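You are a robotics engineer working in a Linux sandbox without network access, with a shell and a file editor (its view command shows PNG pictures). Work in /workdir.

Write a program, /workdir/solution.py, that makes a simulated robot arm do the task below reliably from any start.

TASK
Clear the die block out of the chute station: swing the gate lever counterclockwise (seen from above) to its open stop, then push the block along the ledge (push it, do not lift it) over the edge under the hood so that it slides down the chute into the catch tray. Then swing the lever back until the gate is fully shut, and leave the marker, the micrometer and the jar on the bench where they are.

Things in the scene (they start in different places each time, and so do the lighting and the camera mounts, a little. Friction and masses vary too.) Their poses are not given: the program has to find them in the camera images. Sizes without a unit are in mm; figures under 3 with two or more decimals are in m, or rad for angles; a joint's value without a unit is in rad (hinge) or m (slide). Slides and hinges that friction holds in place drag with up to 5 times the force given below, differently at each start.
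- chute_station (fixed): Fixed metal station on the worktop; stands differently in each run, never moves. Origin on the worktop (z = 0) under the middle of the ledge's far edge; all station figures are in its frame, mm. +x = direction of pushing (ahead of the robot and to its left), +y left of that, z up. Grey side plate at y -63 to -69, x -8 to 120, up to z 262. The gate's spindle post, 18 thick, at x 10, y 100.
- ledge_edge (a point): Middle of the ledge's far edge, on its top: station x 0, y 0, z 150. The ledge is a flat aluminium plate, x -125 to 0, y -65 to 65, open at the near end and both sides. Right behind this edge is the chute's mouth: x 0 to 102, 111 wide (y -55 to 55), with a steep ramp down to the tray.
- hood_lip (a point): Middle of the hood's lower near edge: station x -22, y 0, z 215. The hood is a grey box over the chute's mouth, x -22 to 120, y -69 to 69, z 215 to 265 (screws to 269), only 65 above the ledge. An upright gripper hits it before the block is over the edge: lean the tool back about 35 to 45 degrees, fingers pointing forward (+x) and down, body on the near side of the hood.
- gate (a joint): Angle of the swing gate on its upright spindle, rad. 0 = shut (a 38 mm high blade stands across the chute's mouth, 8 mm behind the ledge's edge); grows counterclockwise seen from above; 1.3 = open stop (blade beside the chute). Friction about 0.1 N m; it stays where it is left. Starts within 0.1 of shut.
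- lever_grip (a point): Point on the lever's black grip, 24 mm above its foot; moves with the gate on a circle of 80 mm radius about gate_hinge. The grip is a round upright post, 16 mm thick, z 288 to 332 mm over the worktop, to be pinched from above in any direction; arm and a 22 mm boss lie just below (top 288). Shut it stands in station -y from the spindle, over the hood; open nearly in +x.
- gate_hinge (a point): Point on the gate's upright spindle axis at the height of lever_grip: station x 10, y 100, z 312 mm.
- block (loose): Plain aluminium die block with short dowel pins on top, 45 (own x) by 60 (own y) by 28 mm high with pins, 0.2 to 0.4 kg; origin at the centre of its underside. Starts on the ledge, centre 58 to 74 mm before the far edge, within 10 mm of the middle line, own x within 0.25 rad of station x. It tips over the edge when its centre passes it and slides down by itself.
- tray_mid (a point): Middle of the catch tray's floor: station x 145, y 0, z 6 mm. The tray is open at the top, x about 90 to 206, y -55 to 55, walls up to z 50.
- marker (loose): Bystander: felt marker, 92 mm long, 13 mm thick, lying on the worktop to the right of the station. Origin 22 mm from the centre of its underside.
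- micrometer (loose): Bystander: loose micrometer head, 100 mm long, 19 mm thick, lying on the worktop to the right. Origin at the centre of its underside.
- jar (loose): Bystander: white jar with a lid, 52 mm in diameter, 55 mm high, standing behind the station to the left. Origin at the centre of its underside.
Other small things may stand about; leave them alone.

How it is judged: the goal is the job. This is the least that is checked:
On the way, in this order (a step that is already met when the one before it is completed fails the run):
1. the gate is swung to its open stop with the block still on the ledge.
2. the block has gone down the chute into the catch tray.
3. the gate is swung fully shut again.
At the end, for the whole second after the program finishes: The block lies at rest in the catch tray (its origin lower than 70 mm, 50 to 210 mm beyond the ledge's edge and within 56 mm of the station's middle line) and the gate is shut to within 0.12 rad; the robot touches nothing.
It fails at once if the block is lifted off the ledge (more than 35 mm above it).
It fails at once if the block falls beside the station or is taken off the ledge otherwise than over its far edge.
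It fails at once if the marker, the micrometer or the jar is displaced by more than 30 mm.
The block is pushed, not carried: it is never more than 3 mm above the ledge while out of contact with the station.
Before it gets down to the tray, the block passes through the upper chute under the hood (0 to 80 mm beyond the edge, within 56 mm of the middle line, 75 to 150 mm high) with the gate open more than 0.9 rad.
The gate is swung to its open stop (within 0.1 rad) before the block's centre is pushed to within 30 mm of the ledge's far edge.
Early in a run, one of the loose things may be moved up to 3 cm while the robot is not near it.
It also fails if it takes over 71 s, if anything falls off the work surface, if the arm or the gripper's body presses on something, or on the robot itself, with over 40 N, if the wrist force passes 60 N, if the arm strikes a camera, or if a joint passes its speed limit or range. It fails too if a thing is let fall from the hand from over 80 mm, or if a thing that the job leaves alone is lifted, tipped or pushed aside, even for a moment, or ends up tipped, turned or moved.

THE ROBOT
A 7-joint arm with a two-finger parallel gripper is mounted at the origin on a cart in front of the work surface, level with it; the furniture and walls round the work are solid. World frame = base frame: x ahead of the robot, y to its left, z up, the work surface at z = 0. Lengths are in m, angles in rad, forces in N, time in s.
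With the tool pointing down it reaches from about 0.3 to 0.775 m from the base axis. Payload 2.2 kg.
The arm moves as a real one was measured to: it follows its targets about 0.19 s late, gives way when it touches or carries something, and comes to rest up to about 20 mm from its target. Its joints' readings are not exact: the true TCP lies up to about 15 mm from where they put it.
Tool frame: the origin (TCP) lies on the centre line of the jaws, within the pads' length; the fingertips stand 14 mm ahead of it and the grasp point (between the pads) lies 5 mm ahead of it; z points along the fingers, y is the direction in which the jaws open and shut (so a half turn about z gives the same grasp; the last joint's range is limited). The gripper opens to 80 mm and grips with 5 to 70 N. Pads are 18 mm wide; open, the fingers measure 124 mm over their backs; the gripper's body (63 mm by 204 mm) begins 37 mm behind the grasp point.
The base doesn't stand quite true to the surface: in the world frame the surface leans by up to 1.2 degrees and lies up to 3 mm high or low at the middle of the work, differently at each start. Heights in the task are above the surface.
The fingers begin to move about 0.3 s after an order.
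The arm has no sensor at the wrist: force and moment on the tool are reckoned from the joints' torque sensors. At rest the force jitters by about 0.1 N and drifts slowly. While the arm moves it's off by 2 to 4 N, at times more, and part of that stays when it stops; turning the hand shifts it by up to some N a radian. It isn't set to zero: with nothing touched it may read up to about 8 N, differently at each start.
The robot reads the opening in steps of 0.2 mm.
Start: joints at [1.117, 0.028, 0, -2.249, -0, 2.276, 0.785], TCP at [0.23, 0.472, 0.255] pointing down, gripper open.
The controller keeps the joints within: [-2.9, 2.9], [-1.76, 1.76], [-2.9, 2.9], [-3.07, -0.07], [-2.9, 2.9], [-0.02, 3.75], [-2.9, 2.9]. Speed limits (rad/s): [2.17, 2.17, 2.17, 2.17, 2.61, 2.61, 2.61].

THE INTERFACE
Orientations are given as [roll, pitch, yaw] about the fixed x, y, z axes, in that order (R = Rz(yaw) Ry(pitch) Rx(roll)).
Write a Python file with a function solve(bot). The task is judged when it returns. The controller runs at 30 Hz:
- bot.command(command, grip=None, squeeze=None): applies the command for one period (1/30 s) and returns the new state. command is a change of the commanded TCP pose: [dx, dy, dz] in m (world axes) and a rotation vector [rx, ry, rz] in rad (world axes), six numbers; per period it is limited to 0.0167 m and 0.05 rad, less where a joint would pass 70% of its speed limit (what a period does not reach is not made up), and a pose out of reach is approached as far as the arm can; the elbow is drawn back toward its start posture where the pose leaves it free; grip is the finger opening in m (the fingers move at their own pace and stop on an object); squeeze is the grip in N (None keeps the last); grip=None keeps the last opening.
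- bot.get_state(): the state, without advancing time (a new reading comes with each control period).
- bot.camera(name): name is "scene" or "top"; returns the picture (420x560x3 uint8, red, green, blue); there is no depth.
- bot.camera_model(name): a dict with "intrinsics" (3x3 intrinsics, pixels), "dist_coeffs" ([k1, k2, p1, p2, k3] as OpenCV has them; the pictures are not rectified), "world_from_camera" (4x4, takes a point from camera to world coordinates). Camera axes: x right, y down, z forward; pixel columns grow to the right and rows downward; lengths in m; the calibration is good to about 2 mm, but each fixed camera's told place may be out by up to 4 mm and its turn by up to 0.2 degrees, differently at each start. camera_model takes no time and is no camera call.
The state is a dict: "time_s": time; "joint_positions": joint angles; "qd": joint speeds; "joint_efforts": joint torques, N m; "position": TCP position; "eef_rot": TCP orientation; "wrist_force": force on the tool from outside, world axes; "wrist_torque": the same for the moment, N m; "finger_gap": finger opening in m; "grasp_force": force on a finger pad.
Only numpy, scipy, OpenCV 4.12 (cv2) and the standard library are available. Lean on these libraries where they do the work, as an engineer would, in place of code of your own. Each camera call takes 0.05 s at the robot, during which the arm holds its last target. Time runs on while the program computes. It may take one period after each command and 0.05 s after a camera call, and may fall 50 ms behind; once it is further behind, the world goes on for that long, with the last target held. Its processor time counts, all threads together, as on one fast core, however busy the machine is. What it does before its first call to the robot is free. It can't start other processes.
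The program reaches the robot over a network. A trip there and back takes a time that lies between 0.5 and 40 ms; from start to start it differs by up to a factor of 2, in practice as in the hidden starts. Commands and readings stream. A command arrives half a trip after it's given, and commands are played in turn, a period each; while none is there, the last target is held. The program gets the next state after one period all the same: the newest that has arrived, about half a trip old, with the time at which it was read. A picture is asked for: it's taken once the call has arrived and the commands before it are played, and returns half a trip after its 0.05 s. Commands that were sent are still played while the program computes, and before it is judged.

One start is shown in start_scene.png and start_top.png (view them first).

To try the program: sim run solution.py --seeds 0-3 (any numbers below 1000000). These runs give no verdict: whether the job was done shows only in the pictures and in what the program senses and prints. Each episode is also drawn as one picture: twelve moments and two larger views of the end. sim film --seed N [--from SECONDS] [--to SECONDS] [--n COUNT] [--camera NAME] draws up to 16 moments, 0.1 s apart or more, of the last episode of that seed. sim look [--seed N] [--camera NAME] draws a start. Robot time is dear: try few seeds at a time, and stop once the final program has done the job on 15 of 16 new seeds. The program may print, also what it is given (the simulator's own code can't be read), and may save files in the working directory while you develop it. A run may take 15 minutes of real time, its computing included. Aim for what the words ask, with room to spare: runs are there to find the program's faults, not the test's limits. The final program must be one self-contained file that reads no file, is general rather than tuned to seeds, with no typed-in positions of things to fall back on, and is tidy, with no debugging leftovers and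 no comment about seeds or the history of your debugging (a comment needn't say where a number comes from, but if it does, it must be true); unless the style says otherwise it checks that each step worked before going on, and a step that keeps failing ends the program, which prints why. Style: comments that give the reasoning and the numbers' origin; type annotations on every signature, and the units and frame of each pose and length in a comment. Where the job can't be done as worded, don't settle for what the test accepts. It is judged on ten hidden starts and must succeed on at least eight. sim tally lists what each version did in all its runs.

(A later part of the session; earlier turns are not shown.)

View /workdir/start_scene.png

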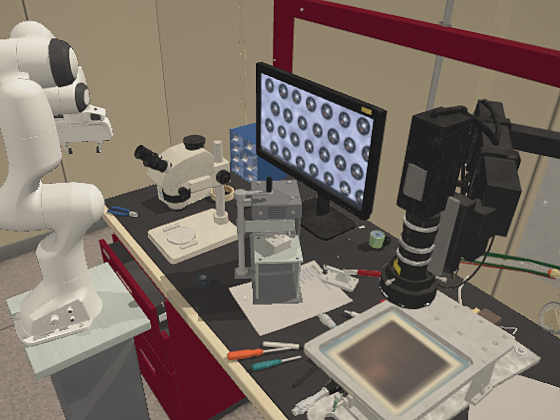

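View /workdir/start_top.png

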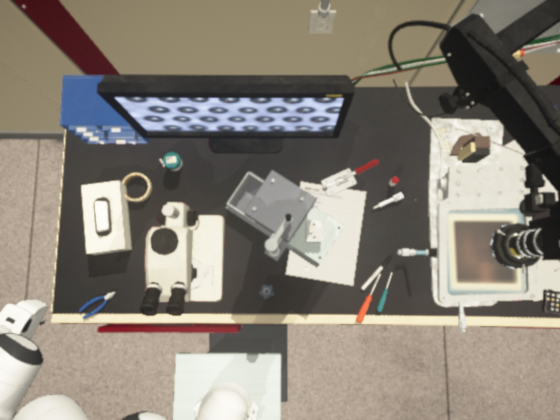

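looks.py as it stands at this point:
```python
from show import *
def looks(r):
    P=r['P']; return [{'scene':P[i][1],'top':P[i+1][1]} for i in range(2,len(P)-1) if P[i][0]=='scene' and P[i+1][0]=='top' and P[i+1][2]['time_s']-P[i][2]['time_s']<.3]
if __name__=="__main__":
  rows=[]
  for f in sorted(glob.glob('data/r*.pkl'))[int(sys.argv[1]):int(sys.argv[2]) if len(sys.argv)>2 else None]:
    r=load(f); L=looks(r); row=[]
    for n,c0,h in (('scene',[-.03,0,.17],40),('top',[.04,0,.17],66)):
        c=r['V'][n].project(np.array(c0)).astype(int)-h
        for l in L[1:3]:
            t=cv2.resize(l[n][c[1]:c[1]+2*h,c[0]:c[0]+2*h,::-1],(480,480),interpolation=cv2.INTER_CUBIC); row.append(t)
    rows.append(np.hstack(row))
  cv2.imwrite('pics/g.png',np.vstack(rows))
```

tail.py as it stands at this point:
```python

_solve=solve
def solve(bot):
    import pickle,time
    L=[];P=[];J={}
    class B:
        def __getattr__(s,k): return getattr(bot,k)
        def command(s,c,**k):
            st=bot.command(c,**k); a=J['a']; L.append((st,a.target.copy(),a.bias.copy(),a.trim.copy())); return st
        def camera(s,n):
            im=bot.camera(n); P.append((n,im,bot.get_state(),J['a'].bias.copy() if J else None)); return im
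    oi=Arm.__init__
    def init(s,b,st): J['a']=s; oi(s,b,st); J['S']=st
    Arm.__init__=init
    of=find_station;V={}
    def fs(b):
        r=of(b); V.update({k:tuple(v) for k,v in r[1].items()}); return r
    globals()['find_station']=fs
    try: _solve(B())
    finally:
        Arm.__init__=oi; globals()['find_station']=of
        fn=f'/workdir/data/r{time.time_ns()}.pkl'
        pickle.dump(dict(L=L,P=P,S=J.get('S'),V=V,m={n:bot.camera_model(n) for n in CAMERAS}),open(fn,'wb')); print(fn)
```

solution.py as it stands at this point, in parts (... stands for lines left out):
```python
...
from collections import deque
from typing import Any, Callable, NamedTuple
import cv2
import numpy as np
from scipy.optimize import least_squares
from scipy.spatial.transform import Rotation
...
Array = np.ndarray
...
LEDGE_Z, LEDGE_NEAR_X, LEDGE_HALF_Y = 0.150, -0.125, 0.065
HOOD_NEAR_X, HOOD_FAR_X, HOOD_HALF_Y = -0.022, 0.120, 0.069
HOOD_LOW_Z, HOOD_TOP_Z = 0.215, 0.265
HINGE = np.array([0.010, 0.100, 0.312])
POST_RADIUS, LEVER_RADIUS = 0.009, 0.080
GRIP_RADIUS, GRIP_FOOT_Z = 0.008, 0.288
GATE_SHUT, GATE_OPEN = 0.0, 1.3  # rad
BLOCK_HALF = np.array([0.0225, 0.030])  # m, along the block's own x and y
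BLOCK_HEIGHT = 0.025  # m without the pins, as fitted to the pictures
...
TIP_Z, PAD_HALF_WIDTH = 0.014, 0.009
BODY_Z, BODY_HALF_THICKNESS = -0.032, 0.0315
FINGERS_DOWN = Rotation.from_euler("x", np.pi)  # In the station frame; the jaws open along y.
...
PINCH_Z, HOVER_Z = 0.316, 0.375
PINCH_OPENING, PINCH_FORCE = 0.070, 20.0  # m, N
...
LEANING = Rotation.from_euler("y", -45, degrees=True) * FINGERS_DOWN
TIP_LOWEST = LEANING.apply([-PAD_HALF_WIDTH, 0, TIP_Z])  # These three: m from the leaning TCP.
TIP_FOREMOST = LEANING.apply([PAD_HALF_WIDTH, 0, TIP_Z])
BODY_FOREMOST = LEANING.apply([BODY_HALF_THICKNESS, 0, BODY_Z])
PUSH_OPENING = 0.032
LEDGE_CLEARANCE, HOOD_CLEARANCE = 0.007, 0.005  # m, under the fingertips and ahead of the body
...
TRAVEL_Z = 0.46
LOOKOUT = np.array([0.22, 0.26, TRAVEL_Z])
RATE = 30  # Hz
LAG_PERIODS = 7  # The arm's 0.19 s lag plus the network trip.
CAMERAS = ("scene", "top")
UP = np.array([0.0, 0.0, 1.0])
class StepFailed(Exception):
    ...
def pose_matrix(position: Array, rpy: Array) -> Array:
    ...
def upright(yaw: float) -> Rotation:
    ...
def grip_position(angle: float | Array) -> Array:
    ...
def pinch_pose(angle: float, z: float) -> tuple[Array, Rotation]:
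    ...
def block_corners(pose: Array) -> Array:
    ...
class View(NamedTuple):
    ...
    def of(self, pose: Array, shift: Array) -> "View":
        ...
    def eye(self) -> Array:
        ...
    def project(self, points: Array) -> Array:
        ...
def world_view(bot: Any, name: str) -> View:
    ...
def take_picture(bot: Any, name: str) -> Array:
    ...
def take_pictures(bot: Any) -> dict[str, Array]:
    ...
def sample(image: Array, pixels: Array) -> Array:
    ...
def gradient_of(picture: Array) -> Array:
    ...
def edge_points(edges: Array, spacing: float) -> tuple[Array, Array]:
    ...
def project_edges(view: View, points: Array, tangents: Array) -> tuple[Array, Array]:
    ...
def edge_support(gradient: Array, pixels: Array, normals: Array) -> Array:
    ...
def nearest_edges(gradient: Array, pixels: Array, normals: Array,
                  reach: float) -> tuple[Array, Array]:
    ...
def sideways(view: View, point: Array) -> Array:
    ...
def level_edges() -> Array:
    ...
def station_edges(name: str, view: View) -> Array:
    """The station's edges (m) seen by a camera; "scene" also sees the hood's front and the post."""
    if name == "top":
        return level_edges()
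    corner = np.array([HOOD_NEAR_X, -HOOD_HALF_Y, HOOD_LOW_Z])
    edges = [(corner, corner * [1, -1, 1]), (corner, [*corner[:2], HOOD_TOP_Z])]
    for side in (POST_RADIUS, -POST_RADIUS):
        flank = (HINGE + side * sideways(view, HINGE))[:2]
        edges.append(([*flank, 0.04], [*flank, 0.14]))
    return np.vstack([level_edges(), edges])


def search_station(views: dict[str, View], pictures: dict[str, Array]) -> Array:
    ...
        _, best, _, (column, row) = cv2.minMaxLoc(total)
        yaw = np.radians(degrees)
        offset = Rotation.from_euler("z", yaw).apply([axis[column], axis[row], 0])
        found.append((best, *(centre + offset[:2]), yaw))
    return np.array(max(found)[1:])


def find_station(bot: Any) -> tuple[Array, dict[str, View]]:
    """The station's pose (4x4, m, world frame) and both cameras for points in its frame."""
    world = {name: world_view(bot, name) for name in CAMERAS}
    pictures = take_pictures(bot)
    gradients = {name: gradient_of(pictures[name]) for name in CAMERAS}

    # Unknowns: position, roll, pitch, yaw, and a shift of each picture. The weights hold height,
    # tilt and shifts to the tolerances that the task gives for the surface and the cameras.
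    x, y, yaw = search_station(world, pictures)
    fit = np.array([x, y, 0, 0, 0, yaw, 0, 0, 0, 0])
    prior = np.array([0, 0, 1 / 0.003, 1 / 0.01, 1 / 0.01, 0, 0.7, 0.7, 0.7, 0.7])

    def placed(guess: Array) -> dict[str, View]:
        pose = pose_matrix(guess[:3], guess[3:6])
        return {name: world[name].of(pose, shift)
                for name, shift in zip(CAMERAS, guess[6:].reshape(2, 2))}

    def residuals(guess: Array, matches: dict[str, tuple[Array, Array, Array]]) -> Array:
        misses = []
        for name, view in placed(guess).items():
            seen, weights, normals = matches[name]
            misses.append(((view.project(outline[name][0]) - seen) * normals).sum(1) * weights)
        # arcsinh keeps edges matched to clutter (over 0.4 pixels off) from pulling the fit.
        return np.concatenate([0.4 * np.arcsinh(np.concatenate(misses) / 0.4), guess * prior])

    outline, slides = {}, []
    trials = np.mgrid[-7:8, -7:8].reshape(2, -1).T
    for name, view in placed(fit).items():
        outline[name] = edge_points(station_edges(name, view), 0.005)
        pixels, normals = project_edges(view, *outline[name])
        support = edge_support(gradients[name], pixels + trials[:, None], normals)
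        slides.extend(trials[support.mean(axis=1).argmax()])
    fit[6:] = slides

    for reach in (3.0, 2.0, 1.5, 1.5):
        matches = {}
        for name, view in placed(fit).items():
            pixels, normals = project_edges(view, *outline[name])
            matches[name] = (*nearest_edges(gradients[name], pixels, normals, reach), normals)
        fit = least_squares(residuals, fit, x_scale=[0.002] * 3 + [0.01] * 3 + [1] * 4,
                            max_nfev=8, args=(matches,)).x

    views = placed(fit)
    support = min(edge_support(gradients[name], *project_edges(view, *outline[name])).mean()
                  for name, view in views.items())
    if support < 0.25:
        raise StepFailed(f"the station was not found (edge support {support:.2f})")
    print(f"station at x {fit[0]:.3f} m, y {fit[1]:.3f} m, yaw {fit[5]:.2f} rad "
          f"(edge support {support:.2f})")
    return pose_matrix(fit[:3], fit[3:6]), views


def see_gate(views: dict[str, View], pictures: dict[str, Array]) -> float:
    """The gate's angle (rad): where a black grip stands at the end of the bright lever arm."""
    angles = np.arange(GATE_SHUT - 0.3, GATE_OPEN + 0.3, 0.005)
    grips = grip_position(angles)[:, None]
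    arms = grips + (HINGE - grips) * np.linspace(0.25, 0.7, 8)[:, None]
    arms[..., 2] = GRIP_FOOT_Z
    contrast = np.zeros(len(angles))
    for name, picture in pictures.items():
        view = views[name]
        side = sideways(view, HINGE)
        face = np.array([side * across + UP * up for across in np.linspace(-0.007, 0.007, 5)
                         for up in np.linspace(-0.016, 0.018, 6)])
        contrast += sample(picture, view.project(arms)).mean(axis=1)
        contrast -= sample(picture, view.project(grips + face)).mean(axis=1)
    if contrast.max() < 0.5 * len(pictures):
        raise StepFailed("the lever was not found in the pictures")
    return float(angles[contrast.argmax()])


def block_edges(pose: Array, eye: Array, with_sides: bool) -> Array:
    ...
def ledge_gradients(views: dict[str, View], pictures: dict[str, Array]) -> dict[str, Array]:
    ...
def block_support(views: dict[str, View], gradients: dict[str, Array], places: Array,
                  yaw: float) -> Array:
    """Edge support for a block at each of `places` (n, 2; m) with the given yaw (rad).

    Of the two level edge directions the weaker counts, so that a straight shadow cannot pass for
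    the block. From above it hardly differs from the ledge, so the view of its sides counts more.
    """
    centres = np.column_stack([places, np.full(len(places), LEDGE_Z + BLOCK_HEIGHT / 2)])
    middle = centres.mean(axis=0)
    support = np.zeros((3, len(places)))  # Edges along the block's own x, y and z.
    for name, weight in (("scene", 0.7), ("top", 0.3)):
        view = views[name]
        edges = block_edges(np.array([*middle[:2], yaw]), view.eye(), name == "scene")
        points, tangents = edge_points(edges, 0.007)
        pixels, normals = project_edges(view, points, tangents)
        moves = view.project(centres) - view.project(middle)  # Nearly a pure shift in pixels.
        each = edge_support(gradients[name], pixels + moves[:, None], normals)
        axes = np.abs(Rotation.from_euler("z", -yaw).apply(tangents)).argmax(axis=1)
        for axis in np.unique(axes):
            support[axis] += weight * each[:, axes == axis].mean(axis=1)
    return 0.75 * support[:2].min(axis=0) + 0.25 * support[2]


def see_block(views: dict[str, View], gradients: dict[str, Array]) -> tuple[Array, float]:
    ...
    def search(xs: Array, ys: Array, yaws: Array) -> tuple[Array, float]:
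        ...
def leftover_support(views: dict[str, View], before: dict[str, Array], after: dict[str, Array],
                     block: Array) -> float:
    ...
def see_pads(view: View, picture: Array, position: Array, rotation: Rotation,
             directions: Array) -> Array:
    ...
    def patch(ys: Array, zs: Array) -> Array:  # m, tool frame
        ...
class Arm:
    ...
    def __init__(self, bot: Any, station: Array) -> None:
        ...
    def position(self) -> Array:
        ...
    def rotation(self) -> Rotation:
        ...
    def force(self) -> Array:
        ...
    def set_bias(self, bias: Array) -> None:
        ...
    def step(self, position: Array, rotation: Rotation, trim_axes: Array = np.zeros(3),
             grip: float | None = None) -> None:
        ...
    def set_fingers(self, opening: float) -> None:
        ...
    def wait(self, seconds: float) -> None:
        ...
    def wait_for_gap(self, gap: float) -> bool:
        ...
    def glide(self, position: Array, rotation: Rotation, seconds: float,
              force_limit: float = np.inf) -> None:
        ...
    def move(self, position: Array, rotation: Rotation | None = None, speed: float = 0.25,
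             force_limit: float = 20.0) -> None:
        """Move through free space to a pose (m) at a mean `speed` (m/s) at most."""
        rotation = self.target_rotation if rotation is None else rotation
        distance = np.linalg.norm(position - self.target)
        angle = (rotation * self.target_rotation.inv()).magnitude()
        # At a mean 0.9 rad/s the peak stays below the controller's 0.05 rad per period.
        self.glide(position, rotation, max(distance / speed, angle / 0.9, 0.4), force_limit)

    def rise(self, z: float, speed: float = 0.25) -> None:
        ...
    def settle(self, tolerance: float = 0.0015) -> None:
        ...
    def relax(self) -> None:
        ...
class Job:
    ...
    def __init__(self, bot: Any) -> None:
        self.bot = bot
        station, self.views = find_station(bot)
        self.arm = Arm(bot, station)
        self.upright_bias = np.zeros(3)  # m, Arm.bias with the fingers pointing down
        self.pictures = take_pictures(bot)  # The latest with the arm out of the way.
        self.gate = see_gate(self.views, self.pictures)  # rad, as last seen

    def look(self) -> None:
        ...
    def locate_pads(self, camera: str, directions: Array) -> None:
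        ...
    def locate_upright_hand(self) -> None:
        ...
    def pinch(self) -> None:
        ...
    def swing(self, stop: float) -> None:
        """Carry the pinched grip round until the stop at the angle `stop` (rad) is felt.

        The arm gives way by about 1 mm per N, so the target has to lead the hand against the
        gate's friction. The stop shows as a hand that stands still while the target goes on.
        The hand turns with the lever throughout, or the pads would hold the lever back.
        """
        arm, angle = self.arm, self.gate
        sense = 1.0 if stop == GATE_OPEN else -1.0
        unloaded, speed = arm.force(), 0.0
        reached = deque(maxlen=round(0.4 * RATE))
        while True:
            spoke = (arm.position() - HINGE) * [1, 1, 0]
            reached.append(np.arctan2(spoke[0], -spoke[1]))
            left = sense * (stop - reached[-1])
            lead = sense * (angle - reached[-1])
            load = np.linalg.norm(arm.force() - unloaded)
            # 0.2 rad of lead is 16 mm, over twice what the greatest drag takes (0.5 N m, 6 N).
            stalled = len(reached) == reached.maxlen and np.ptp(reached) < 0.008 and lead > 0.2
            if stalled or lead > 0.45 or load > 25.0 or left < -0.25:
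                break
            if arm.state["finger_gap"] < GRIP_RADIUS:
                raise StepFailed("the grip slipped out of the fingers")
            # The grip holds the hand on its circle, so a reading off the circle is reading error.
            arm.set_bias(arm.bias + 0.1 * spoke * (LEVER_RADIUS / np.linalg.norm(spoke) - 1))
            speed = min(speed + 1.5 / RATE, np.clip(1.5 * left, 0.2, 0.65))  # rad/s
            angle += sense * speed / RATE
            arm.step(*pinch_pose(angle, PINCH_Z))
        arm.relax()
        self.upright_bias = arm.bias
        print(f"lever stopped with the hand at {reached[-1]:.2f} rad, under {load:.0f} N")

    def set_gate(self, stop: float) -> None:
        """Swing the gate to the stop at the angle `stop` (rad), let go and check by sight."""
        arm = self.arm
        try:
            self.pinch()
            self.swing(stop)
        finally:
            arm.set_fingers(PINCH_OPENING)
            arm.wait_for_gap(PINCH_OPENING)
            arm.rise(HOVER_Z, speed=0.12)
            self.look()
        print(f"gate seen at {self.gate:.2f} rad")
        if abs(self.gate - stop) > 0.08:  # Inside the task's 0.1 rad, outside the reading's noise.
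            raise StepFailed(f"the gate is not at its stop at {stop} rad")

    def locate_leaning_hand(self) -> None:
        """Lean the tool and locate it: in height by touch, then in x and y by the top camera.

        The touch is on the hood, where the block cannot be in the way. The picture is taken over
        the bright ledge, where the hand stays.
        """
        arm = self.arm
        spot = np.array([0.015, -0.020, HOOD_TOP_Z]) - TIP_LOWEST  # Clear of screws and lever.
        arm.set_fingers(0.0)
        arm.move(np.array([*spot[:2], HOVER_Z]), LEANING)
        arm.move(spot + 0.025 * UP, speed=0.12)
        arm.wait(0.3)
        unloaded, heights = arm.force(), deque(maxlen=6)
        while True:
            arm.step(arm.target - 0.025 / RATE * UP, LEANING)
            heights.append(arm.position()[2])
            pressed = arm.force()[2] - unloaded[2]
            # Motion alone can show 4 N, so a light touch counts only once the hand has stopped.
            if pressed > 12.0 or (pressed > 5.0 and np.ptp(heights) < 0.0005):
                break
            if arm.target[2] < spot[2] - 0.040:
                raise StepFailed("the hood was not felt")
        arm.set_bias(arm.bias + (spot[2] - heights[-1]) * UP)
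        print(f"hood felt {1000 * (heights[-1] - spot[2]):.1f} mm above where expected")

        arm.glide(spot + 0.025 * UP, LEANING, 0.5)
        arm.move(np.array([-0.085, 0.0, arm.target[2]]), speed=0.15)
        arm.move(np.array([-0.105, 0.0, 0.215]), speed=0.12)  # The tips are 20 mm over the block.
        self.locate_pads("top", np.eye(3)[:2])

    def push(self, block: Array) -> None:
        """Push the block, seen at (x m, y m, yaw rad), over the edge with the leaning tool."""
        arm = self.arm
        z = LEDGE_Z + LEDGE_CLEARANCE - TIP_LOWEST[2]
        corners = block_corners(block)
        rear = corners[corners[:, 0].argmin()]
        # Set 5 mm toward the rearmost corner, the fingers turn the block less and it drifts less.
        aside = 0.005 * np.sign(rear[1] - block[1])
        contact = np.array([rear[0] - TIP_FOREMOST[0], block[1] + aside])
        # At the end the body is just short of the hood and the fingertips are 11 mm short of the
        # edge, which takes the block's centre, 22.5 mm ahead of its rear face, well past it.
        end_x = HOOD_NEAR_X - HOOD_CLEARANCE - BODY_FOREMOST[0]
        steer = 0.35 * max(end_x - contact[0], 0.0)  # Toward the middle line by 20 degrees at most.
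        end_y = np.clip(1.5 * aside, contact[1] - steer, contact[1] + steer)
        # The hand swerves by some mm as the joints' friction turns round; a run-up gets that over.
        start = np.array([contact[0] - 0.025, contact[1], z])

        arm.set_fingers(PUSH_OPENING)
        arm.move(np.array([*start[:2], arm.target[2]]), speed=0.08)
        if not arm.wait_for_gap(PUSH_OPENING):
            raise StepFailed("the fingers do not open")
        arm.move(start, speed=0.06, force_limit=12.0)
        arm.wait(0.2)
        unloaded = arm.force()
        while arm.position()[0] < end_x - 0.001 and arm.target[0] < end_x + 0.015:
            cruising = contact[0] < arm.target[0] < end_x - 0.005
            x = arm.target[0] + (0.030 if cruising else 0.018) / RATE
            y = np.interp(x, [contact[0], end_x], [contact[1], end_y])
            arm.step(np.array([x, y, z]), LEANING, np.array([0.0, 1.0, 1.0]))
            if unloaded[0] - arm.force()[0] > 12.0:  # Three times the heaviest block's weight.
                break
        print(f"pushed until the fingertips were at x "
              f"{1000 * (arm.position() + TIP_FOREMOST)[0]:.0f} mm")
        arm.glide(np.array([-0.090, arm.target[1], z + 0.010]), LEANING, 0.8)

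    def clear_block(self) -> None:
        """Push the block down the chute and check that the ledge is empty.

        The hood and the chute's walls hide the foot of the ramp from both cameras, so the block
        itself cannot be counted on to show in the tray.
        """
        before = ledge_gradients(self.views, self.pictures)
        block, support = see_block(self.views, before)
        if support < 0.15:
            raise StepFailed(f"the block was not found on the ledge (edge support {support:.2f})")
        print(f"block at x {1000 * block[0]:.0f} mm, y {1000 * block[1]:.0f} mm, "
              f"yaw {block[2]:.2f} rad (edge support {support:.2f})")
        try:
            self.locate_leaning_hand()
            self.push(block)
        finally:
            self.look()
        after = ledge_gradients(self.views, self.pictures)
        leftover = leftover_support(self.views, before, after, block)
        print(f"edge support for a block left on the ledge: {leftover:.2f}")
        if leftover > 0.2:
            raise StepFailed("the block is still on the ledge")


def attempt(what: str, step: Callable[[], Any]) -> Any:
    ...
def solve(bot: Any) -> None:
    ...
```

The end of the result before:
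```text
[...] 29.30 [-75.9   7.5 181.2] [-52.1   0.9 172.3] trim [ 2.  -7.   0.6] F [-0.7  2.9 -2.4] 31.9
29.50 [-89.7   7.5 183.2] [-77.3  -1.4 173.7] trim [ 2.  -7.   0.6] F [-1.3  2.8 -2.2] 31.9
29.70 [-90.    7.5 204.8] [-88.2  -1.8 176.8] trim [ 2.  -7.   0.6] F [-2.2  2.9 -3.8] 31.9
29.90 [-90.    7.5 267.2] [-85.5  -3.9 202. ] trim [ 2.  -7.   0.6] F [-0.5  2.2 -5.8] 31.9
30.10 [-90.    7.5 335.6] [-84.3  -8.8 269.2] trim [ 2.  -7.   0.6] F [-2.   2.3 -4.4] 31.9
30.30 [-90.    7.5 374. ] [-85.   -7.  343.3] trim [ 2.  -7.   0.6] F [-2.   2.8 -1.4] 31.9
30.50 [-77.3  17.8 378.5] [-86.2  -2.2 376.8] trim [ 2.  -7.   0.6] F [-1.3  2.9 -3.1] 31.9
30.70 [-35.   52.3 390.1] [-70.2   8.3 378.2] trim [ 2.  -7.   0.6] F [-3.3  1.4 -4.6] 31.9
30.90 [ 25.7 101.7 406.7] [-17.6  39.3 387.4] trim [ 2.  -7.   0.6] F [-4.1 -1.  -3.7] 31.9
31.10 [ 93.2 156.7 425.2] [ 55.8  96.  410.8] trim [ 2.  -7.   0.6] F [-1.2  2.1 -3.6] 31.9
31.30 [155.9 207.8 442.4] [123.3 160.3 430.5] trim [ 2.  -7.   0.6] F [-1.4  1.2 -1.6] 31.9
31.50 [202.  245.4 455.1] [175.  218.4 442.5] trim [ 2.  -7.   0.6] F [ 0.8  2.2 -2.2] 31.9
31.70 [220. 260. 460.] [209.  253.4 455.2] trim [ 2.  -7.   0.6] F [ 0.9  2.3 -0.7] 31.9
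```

```bash
cd /workdir; python3 - <<'E'
s=open('solution.py').read()
def rep(a,b):
    global s
    assert s.count(a)==1,a
    s=s.replace(a,b)
rep("if leftover > 0.2:","if leftover > 0.17:")
rep("""            # 0.2 rad of lead is 16 mm, over twice what the greatest drag takes (0.5 N m, 6 N).
            stalled = len(reached) == reached.maxlen and np.ptp(reached) < 0.008 and lead > 0.2
            if stalled or lead > 0.45 or load > 25.0 or left < -0.25:
                break
""","""            # 0.25 rad of lead is 20 mm: enough for the greatest drag (0.5 N m, 6 N) twice over.
            still = len(reached) == reached.maxlen and np.ptp(reached) < 0.008
            at_stop = still and lead > 0.25 and left < 0.25
            if at_stop or lead > 0.55 or load > 25.0 or left < -0.25:
                break
""")
rep("""        if abs(self.gate - stop) > 0.08:  # Inside the task's 0.1 rad, outside the reading's noise.
""","""        short = stop - self.gate if stop == GATE_OPEN else self.gate - stop
        if short > 0.08:  # rad; inside the task's 0.1, outside the pictures' scatter of 0.05.
""")
rep("np.array([0.015, -0.020, HOOD_TOP_Z])","np.array([0.008, -0.012, HOOD_TOP_Z])")
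rep("# At a mean 0.9 rad/s the peak stays below the controller's 0.05 rad per period.","# At a mean 0.8 rad/s the peak stays below the speeds at which the controller cuts steps.")
rep("angle / 0.9","angle / 0.8")
open('solution.py','w').write(s)
f=s.replace("        while arm.position()[0] < end_x - 0.001 and","        cut=FAULT.pop('push',0)\n        while arm.position()[0] < end_x - 0.001 - cut and").replace("            if at_stop or","            if stop==0 and left<.25 and FAULT.pop('shut',0): break\n            if at_stop or")
open('fault.py','w').write(f+"\nFAULT={}\n_s0=solve\ndef solve(bot):\n    FAULT.update(push=0.03) if bot.camera_model('top')['world_from_camera'][0][3]>.415 else FAULT.update(shut=1)\n    print(FAULT); _s0(bot)\n"+open('tail.py').read())
E
cat solution.py tail.py > dev.py; sim run fault.py --seeds 0-1; sim run dev.py --seeds 2,11,20,21
```

```text
seed 0: ran (55.93 s, 0.96 s of it while the program computed)
  peaks (forces smoothed over 0.04 s; joint_speed as a share of its limit): {'wrist_N': 11.6, 'joint_speed': 0.54}
  printed:
    {'shut': 1}
    station at x 0.559 m, y -0.177 m, yaw 0.94 rad (edge support 0.63)
    pads seen [-0.2  0.5 -0.4] mm from where expected (contrast 0.53)
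    lever stopped with the hand at 1.24 rad, under 8 N
    gate seen at 1.32 rad
    block at x -59 mm, y 8 mm, yaw 0.77 rad (edge support 0.38)
    hood felt 4.9 mm above where expected
    pads seen [-4.   4.5  0. ] mm from where expected (contrast 0.65)
    pushed until the fingertips were at x -11 mm
    edge support for a block left on the ledge: 0.05
    lever stopped with the hand at 0.24 rad, under 5 N
    gate seen at 0.18 rad
    shutting the gate: the gate is not at its stop at 0.0 rad; trying again
    lever stopped with the hand at -0.03 rad, under 6 N
    gate seen at -0.05 rad
    done: the block has left the ledge down the chute and the gate is shut
    /workdir/data/r1799214991742607945.pkl
seed 1: ran (59.2 s, 1.42 s of it while the program computed)
  peaks (forces smoothed over 0.04 s; joint_speed as a share of its limit): {'wrist_N': 11.41, 'joint_speed': 0.63}
  printed:
    {'push': 0.03}
    station at x 0.552 m, y -0.111 m, yaw 1.43 rad (edge support 0.59)
    pads seen [1.8 2.4 0.9] mm from where expected (contrast 0.60)
    lever stopped with the hand at 1.29 rad, under 11 N
    gate seen at 1.29 rad
    block at x -66 mm, y -3 mm, yaw 0.52 rad (edge support 0.46)
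    hood felt 4.8 mm above where expected
    pads seen [ 4. -2.  0.] mm from where expected (contrast 0.58)
    pushed until the fingertips were at x -41 mm
    edge support for a block left on the ledge: 0.18
    clearing the block: the block is still on the ledge; trying again
    block at x -11 mm, y 2 mm, yaw 0.54 rad (edge support 0.18)
    hood felt 0.0 mm above where expected
    pads seen [-2.5  0.   0. ] mm from where expected (contrast 0.56)
    pushed until the fingertips were at x -11 mm
    edge support for a block left on the ledge: 0.03
    lever stopped with the hand at -0.02 rad, under 15 N
    gate seen at 0.03 rad
    done: the block has left the ledge down the chute and the gate is shut
    /workdir/data/r1799214998047908205.pkl
seed 0 drawn, picture: /workdir/pics/film_22_0.png
seed 1 drawn, picture: /workdir/pics/film_22_1.png
2 run
seed 2: ran (45.73 s, 0.85 s of it while the program computed)
  peaks (forces smoothed over 0.04 s; joint_speed as a share of its limit): {'wrist_N': 9.65, 'joint_speed': 0.54}
  printed:
    station at x 0.537 m, y -0.172 m, yaw 0.99 rad (edge support 0.48)
    pads seen [0.5 3.5 0.4] mm from where expected (contrast 0.62)
    lever stopped with the hand at 1.25 rad, under 10 N
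    gate seen at 1.29 rad
    block at x -63 mm, y 3 mm, yaw 0.42 rad (edge support 0.38)
    hood felt 5.3 mm above where expected
    pads seen [-2.5  2.   0. ] mm from where expected (contrast 0.65)
    pushed until the fingertips were at x -11 mm
    edge support for a block left on the ledge: 0.04
    lever stopped with the hand at -0.06 rad, under 9 N
    gate seen at -0.05 rad
    done: the block has left the ledge down the chute and the gate is shut
    /workdir/data/r1799215043434247048.pkl
seed 11: ran (46.37 s, 0.89 s of it while the program computed)
  peaks (forces smoothed over 0.04 s; joint_speed as a share of its limit): {'wrist_N': 14.89, 'joint_speed': 0.57}
  printed:
    station at x 0.522 m, y -0.156 m, yaw 0.96 rad (edge support 0.64)
    pads seen [-0.8  6.6 -2.2] mm from where expected (contrast 0.63)
    lever stopped with the hand at 1.23 rad, under 13 N
    gate seen at 1.31 rad
    block at x -76 mm, y 10 mm, yaw 0.47 rad (edge support 0.29)
    hood felt 1.6 mm above where expected
    pads seen [-11.5   4.    0. ] mm from where expected (contrast 0.61)
    pushed until the fingertips were at x -11 mm
    edge support for a block left on the ledge: 0.03
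    lever stopped with the hand at -0.01 rad, under 18 N
    gate seen at -0.05 rad
    done: the block has left the ledge down the chute and the gate is shut
    /workdir/data/r1799215045116213141.pkl
seed 20: ran (45.32 s, 0.84 s of it while the program computed)
  peaks (forces smoothed over 0.04 s; joint_speed as a share of its limit): {'wrist_N': 12.68, 'joint_speed': 0.54}
  printed:
    station at x 0.534 m, y -0.162 m, yaw 1.22 rad (edge support 0.62)
    pads seen [2.8 1.7 4. ] mm from where expected (contrast 0.44)
    lever stopped with the hand at 1.35 rad, under 9 N
    gate seen at 1.32 rad
    block at x -63 mm, y -10 mm, yaw 0.79 rad (edge support 0.28)
    hood felt 7.9 mm above where expected
    pads seen [-0.5 -7.   0. ] mm from where expected (contrast 0.55)
    pushed until the fingertips were at x -11 mm
    edge support for a block left on the ledge: 0.04
    lever stopped with the hand at 0.06 rad, under 10 N
    gate seen at 0.05 rad
    done: the block has left the ledge down the chute and the gate is shut
    /workdir/data/r1799215041772971610.pkl
seed 21: ran (47.16 s, 0.92 s of it while the program computed)
  peaks (forces smoothed over 0.04 s; joint_speed as a share of its limit): {'wrist_N': 10.66, 'joint_speed': 0.55}
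  printed:
    station at x 0.573 m, y -0.139 m, yaw 0.99 rad (edge support 0.67)
    pads seen [1.7 2.3 2.6] mm from where expected (contrast 0.66)
    lever stopped with the hand at 1.28 rad, under 12 N
    gate seen at 1.33 rad
    block at x -57 mm, y 9 mm, yaw 0.47 rad (edge support 0.43)
    hood felt 5.9 mm above where expected
    pads seen [2. 0. 0.] mm from where expected (contrast 0.48)
    pushed until the fingertips were at x -11 mm
    edge support for a block left on the ledge: 0.03
    lever stopped with the hand at -0.01 rad, under 9 N
    gate seen at 0.05 rad
    done: the block has left the ledge down the chute and the gate is shut
    /workdir/data/r1799215041626443605.pkl
seed 2 drawn, picture: /workdir/pics/film_26_2.png
seed 11 drawn, picture: /workdir/pics/film_26_11.png
seed 20 drawn, picture: /workdir/pics/film_26_20.png
seed 21 drawn, picture: /workdir/pics/film_26_21.png
4 run
```

```bash
cd /workdir; cat > t7.py <<'E'
from looks import *
T=[]
def ridge(V,P):
    a=np.arange(-.3,1.6,.005); g=grip_position(a)[:,None]; sp=(g-HINGE)/.08; t=np.cross(UP,sp); v=V['top']
    best=[]
    pts=HINGE+sp*np.linspace(.025,.065,12)[:,None]; pts[...,2]=.286
    c=sum(sample(P['top'],v.project(pts+t*o)).mean(1)*w for o,w in((-.005,1),(0,1),(.005,1),(-.011,-1.5),(.011,-1.5)))
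    return a[c.argmax()]
for f in sorted(glob.glob('data/r*.pkl'))[-6:]:
    r=load(f);L=looks(r);V=r['V'];o=[]
    for l in (L[0],L[1],L[-1]):
        P={n:lg(l[n]) for n in CAMERAS}; e=[]
        for k in (['top'],['scene'],CAMERAS):
            try: e.append(see_gate(V,{n:P[n] for n in k}))
            except StepFailed: e.append(np.nan)
        o.append(' '.join('%.3f'%x for x in e+[ridge(V,P)]))
    print(' | '.join(o))
    c=V['top'].project(np.array([.01,.06,.3])).astype(int)-30
    t=cv2.resize(L[-1]['top'][c[1]:c[1]+60,c[0]:c[0]+60,::-1],None,fx=10,fy=10,interpolation=cv2.INTER_CUBIC)
    for u in (V['top'].project(np.array([[.01,.1,.288],[.01,.06,.288],[.01,.02,.288],[.01,.02,.332],[-.022,.069,.265],[-.022,0,.265]]))-c+.5)*10-.5: cv2.circle(t,tuple(np.round(u).astype(int)),3,(0,0,255),-1)
    T.append(t)
cv2.imwrite('pics/g.png',np.vstack([np.hstack(T[:3]),np.hstack(T[3:])]))
r=load('data/r1799215041772971610.pkl');S=r['S']
for s,t,b,tr in r['L'][::4]:
    if 39<s['time_s']<42.5:
        d=(s['position']-S[:3,3])@S[:3,:3]+b-HINGE;e=t-HINGE
        print('%.2f cmd %.3f ang %.3f'%(s['time_s'],np.arctan2(e[0],-e[1]),np.arctan2(d[0],-d[1])),np.round(s['wrist_force']@S[:3,:3],1))
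E
python3 t7.py
```

View /workdir/pics/g.png

```text
-0.005 0.070 0.005 0.030 | 1.335 1.295 1.320 1.325 | -0.050 0.030 -0.050 -0.030
0.095 0.010 0.085 0.075 | 1.295 1.285 1.290 1.320 | 0.030 -0.020 0.025 0.020
0.155 0.130 0.145 0.155 | 1.370 1.285 1.330 1.330 | 0.055 -0.020 0.050 0.050
0.145 0.100 0.130 0.125 | 1.300 1.325 1.315 1.345 | 0.075 0.010 0.050 0.050
-0.045 0.040 -0.045 -0.010 | 1.330 1.270 1.290 1.325 | -0.055 -0.045 -0.055 -0.035
0.050 -0.060 0.040 0.060 | 1.320 1.285 1.310 1.315 | -0.035 -0.160 -0.055 -0.040
39.09 cmd -0.068 ang 0.057 [ 3.5 -0.5  4.2]
39.23 cmd -0.095 ang 0.057 [ 3.6 -5.4  2.6]
39.36 cmd -0.122 ang 0.057 [ 3.6 -0.4  4.7]
39.49 cmd -0.148 ang 0.057 [4.7 0.4 5.1]
39.62 cmd -0.175 ang 0.057 [6.4 2.2 6.1]
39.76 cmd -0.187 ang 0.057 [9.9 2.  4.7]
39.89 cmd -0.048 ang 0.060 [6.9 1.7 5.8]
40.02 cmd 0.057 ang 0.064 [0.9 0.5 5.6]
40.16 cmd 0.057 ang 0.064 [ 0.7 -0.3  5.5]
40.29 cmd 0.057 ang 0.064 [ 0.6 -0.5  5.5]
40.42 cmd 0.057 ang 0.064 [ 1.4 -6.4  1.2]
40.56 cmd 0.057 ang 0.064 [ 1.1 -6.8  1.1]
40.69 cmd 0.057 ang 0.064 [ 0.8 -6.6  0.6]
40.83 cmd 0.057 ang 0.064 [ 1.1 -6.6  1.1]
40.96 cmd 0.057 ang 0.064 [ 0.8 -6.6  1.1]
41.09 cmd 0.057 ang 0.064 [ 1.  -6.5  1.3]
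41.23 cmd 0.057 ang 0.064 [ 1.  -6.5  1.2]
41.36 cmd 0.057 ang 0.064 [ 1.5 -5.6 -1.7]
41.49 cmd 0.057 ang 0.066 [-0.1 -6.6 -1.7]
41.62 cmd 0.059 ang 0.069 [ 0.2 -7.  -0.9]
41.76 cmd 0.107 ang 0.073 [-0.4 -8.1 -0.1]
41.89 cmd 0.230 ang 0.101 [-3.6 -7.9  0.4]
42.02 cmd 0.458 ang 0.178 [-2.8 -7.3 -1.2]
42.16 cmd 0.818 ang 0.332 [-3.  -7.2 -2.8]
42.29 cmd 1.245 ang 0.599 [-1.4 -7.3 -0.4]
42.42 cmd 1.593 ang 0.964 [-0.3 -8.3  0.4]
```

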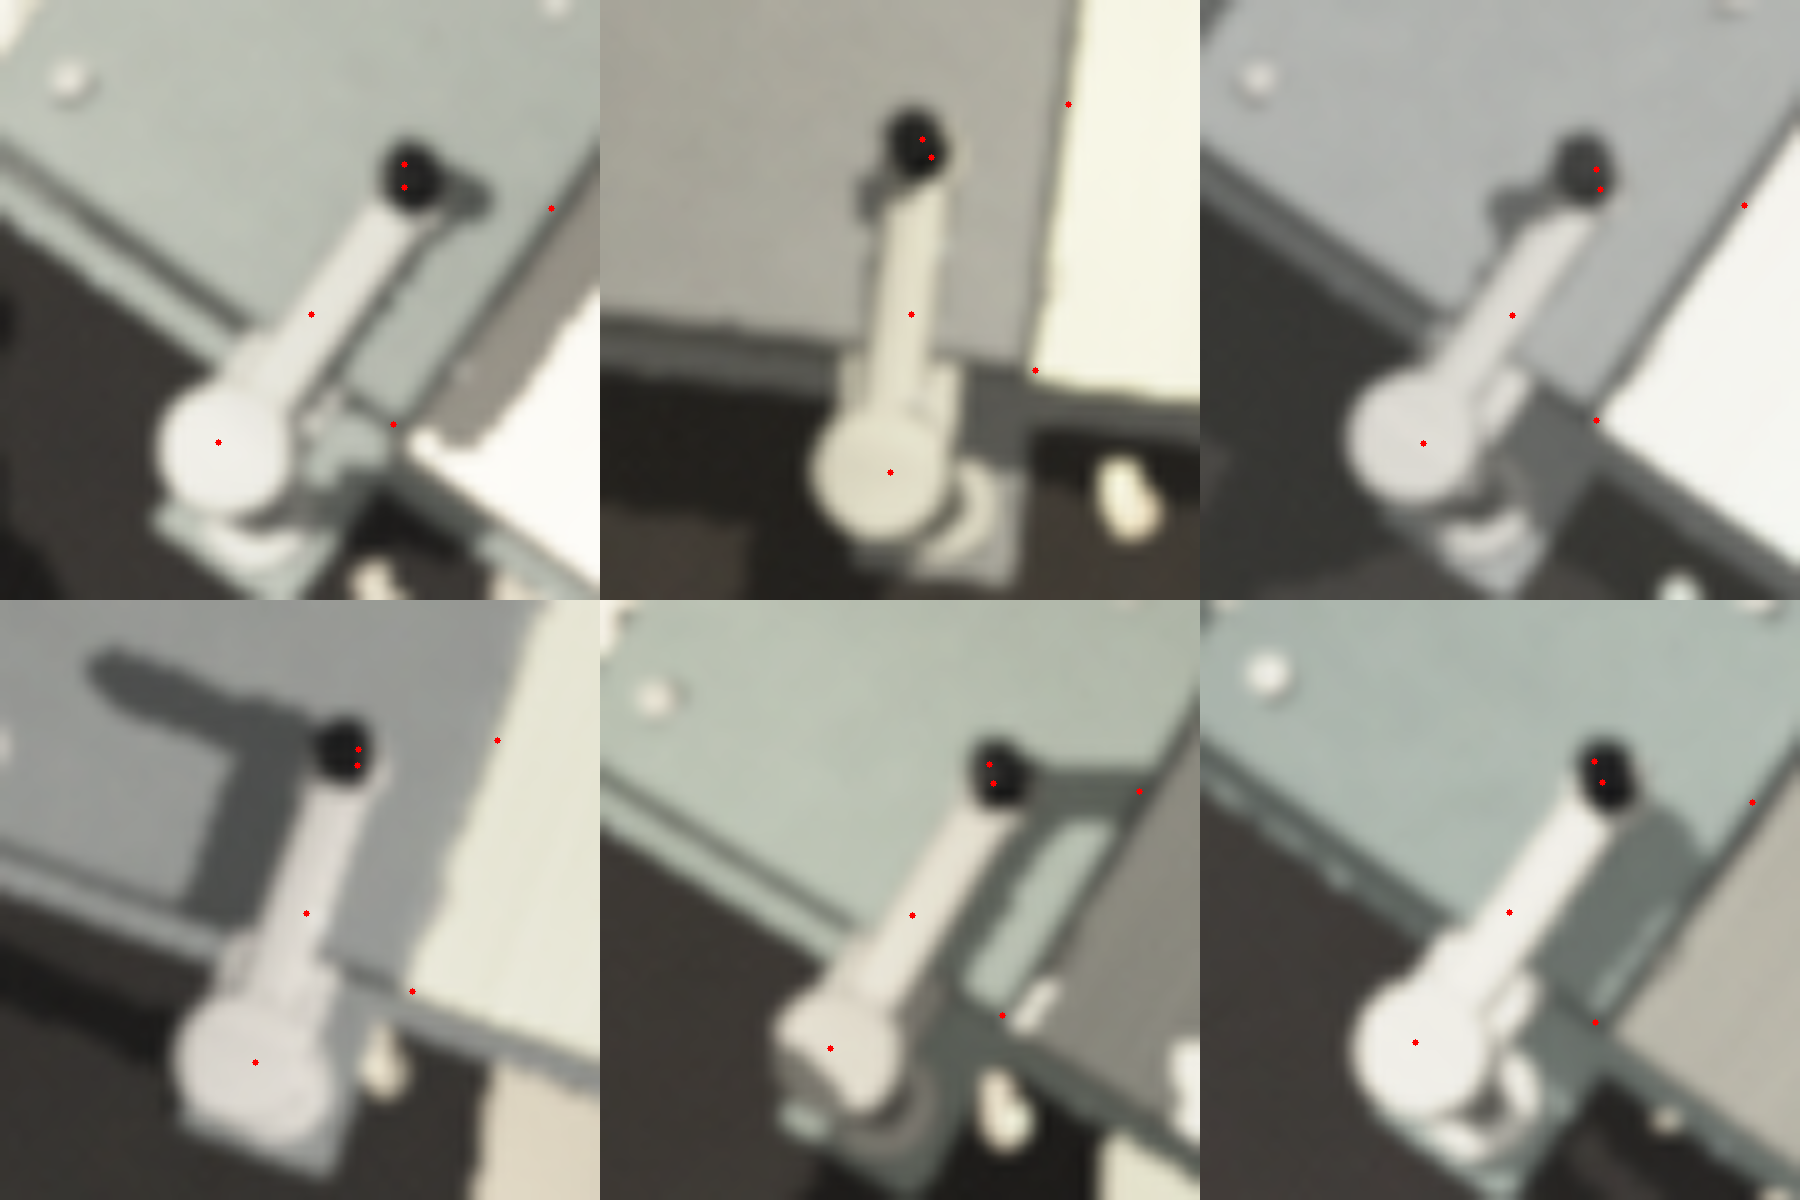

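```bash
cd /workdir; cat > t8.py <<'E'
from looks import *
import io,contextlib
src=open('solution.py').read()
R=[load(f) for f in sorted(glob.glob('data/r*.pkl'))[-6:]]+[load('data/r1799214760156622462.pkl')]
class FB:
    def __init__(s,r): s.r=r
    def camera(s,n): return s.r['P'][n=='top'][1]
    def camera_model(s,n): return s.r['m'][n]
lin=lambda s:s.replace("    gradients = {name: gradient_of(pictures[name]) for name in CAMERAS}\n\n    # Unk","    gradients = {name: gradient_of(np.exp(pictures[name])/150) for name in CAMERAS}\n\n    # Unk")
drop=lambda s:s.replace('        return level_edges()\n','        return level_edges()[1:]\n')
ling=lambda s:s.replace("        view = views[name]\n        side = sideways(view, HINGE)","        view = views[name]; picture=np.exp(picture)/80\n        side = sideways(view, HINGE)")
np.set_printoptions(precision=3,suppress=True,linewidth=200)
for k,s in dict(base=src,lin=lin(src),drop=drop(src),both=lin(drop(src)),ling=ling(src),all=ling(lin(drop(src)))).items():
    g={};exec(s,g);o=[];sp=[]
    for r in R:
        with contextlib.redirect_stdout(io.StringIO()) as out: S,V=g['find_station'](FB(r))
        L=looks(r); sp.append(float(out.getvalue().split()[-1][:-1]))
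        o.append([g['see_gate'](V,{n:lg(l[n]) for n in CAMERAS}) for l in (L[0],L[1],L[-1])])
    o=np.array(o);print(k,'start',o[:,0],'open',o[:,1],'shut',o[:,2],min(sp))
E
python3 t8.py
```

```text
base start [ 0.005  0.085  0.145  0.13  -0.045  0.04   0.065] open [1.32  1.29  1.33  1.315 1.29  1.31  1.315] shut [-0.05   0.025  0.05   0.05  -0.055 -0.055 -0.015] 0.48
lin start [ 0.     0.075  0.13   0.135 -0.02   0.05   0.065] open [1.315 1.28  1.325 1.3   1.275 1.31  1.315] shut [-0.05   0.02   0.05   0.05  -0.045 -0.045 -0.015] 0.49
drop start [ 0.02   0.075  0.14   0.145 -0.01   0.05   0.04 ] open [1.315 1.285 1.33  1.3   1.28  1.31  1.3  ] shut [-0.035  0.015  0.035  0.08  -0.025 -0.04  -0.035] 0.57
both start [0.035 0.065 0.135 0.145 0.    0.055 0.035] open [1.31  1.28  1.33  1.295 1.275 1.305 1.295] shut [-0.015  0.005  0.03   0.07  -0.025 -0.035 -0.035] 0.54
ling start [ 0.015  0.085  0.145  0.115 -0.015  0.04   0.065] open [1.315 1.29  1.33  1.315 1.295 1.31  1.295] shut [-0.04   0.025  0.055  0.035 -0.05  -0.06  -0.01 ] 0.48
all start [0.045 0.065 0.135 0.13  0.015 0.055 0.04 ] open [1.31  1.28  1.33  1.3   1.28  1.305 1.285] shut [-0.01   0.005  0.035  0.055 -0.015 -0.045 -0.03 ] 0.54
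```

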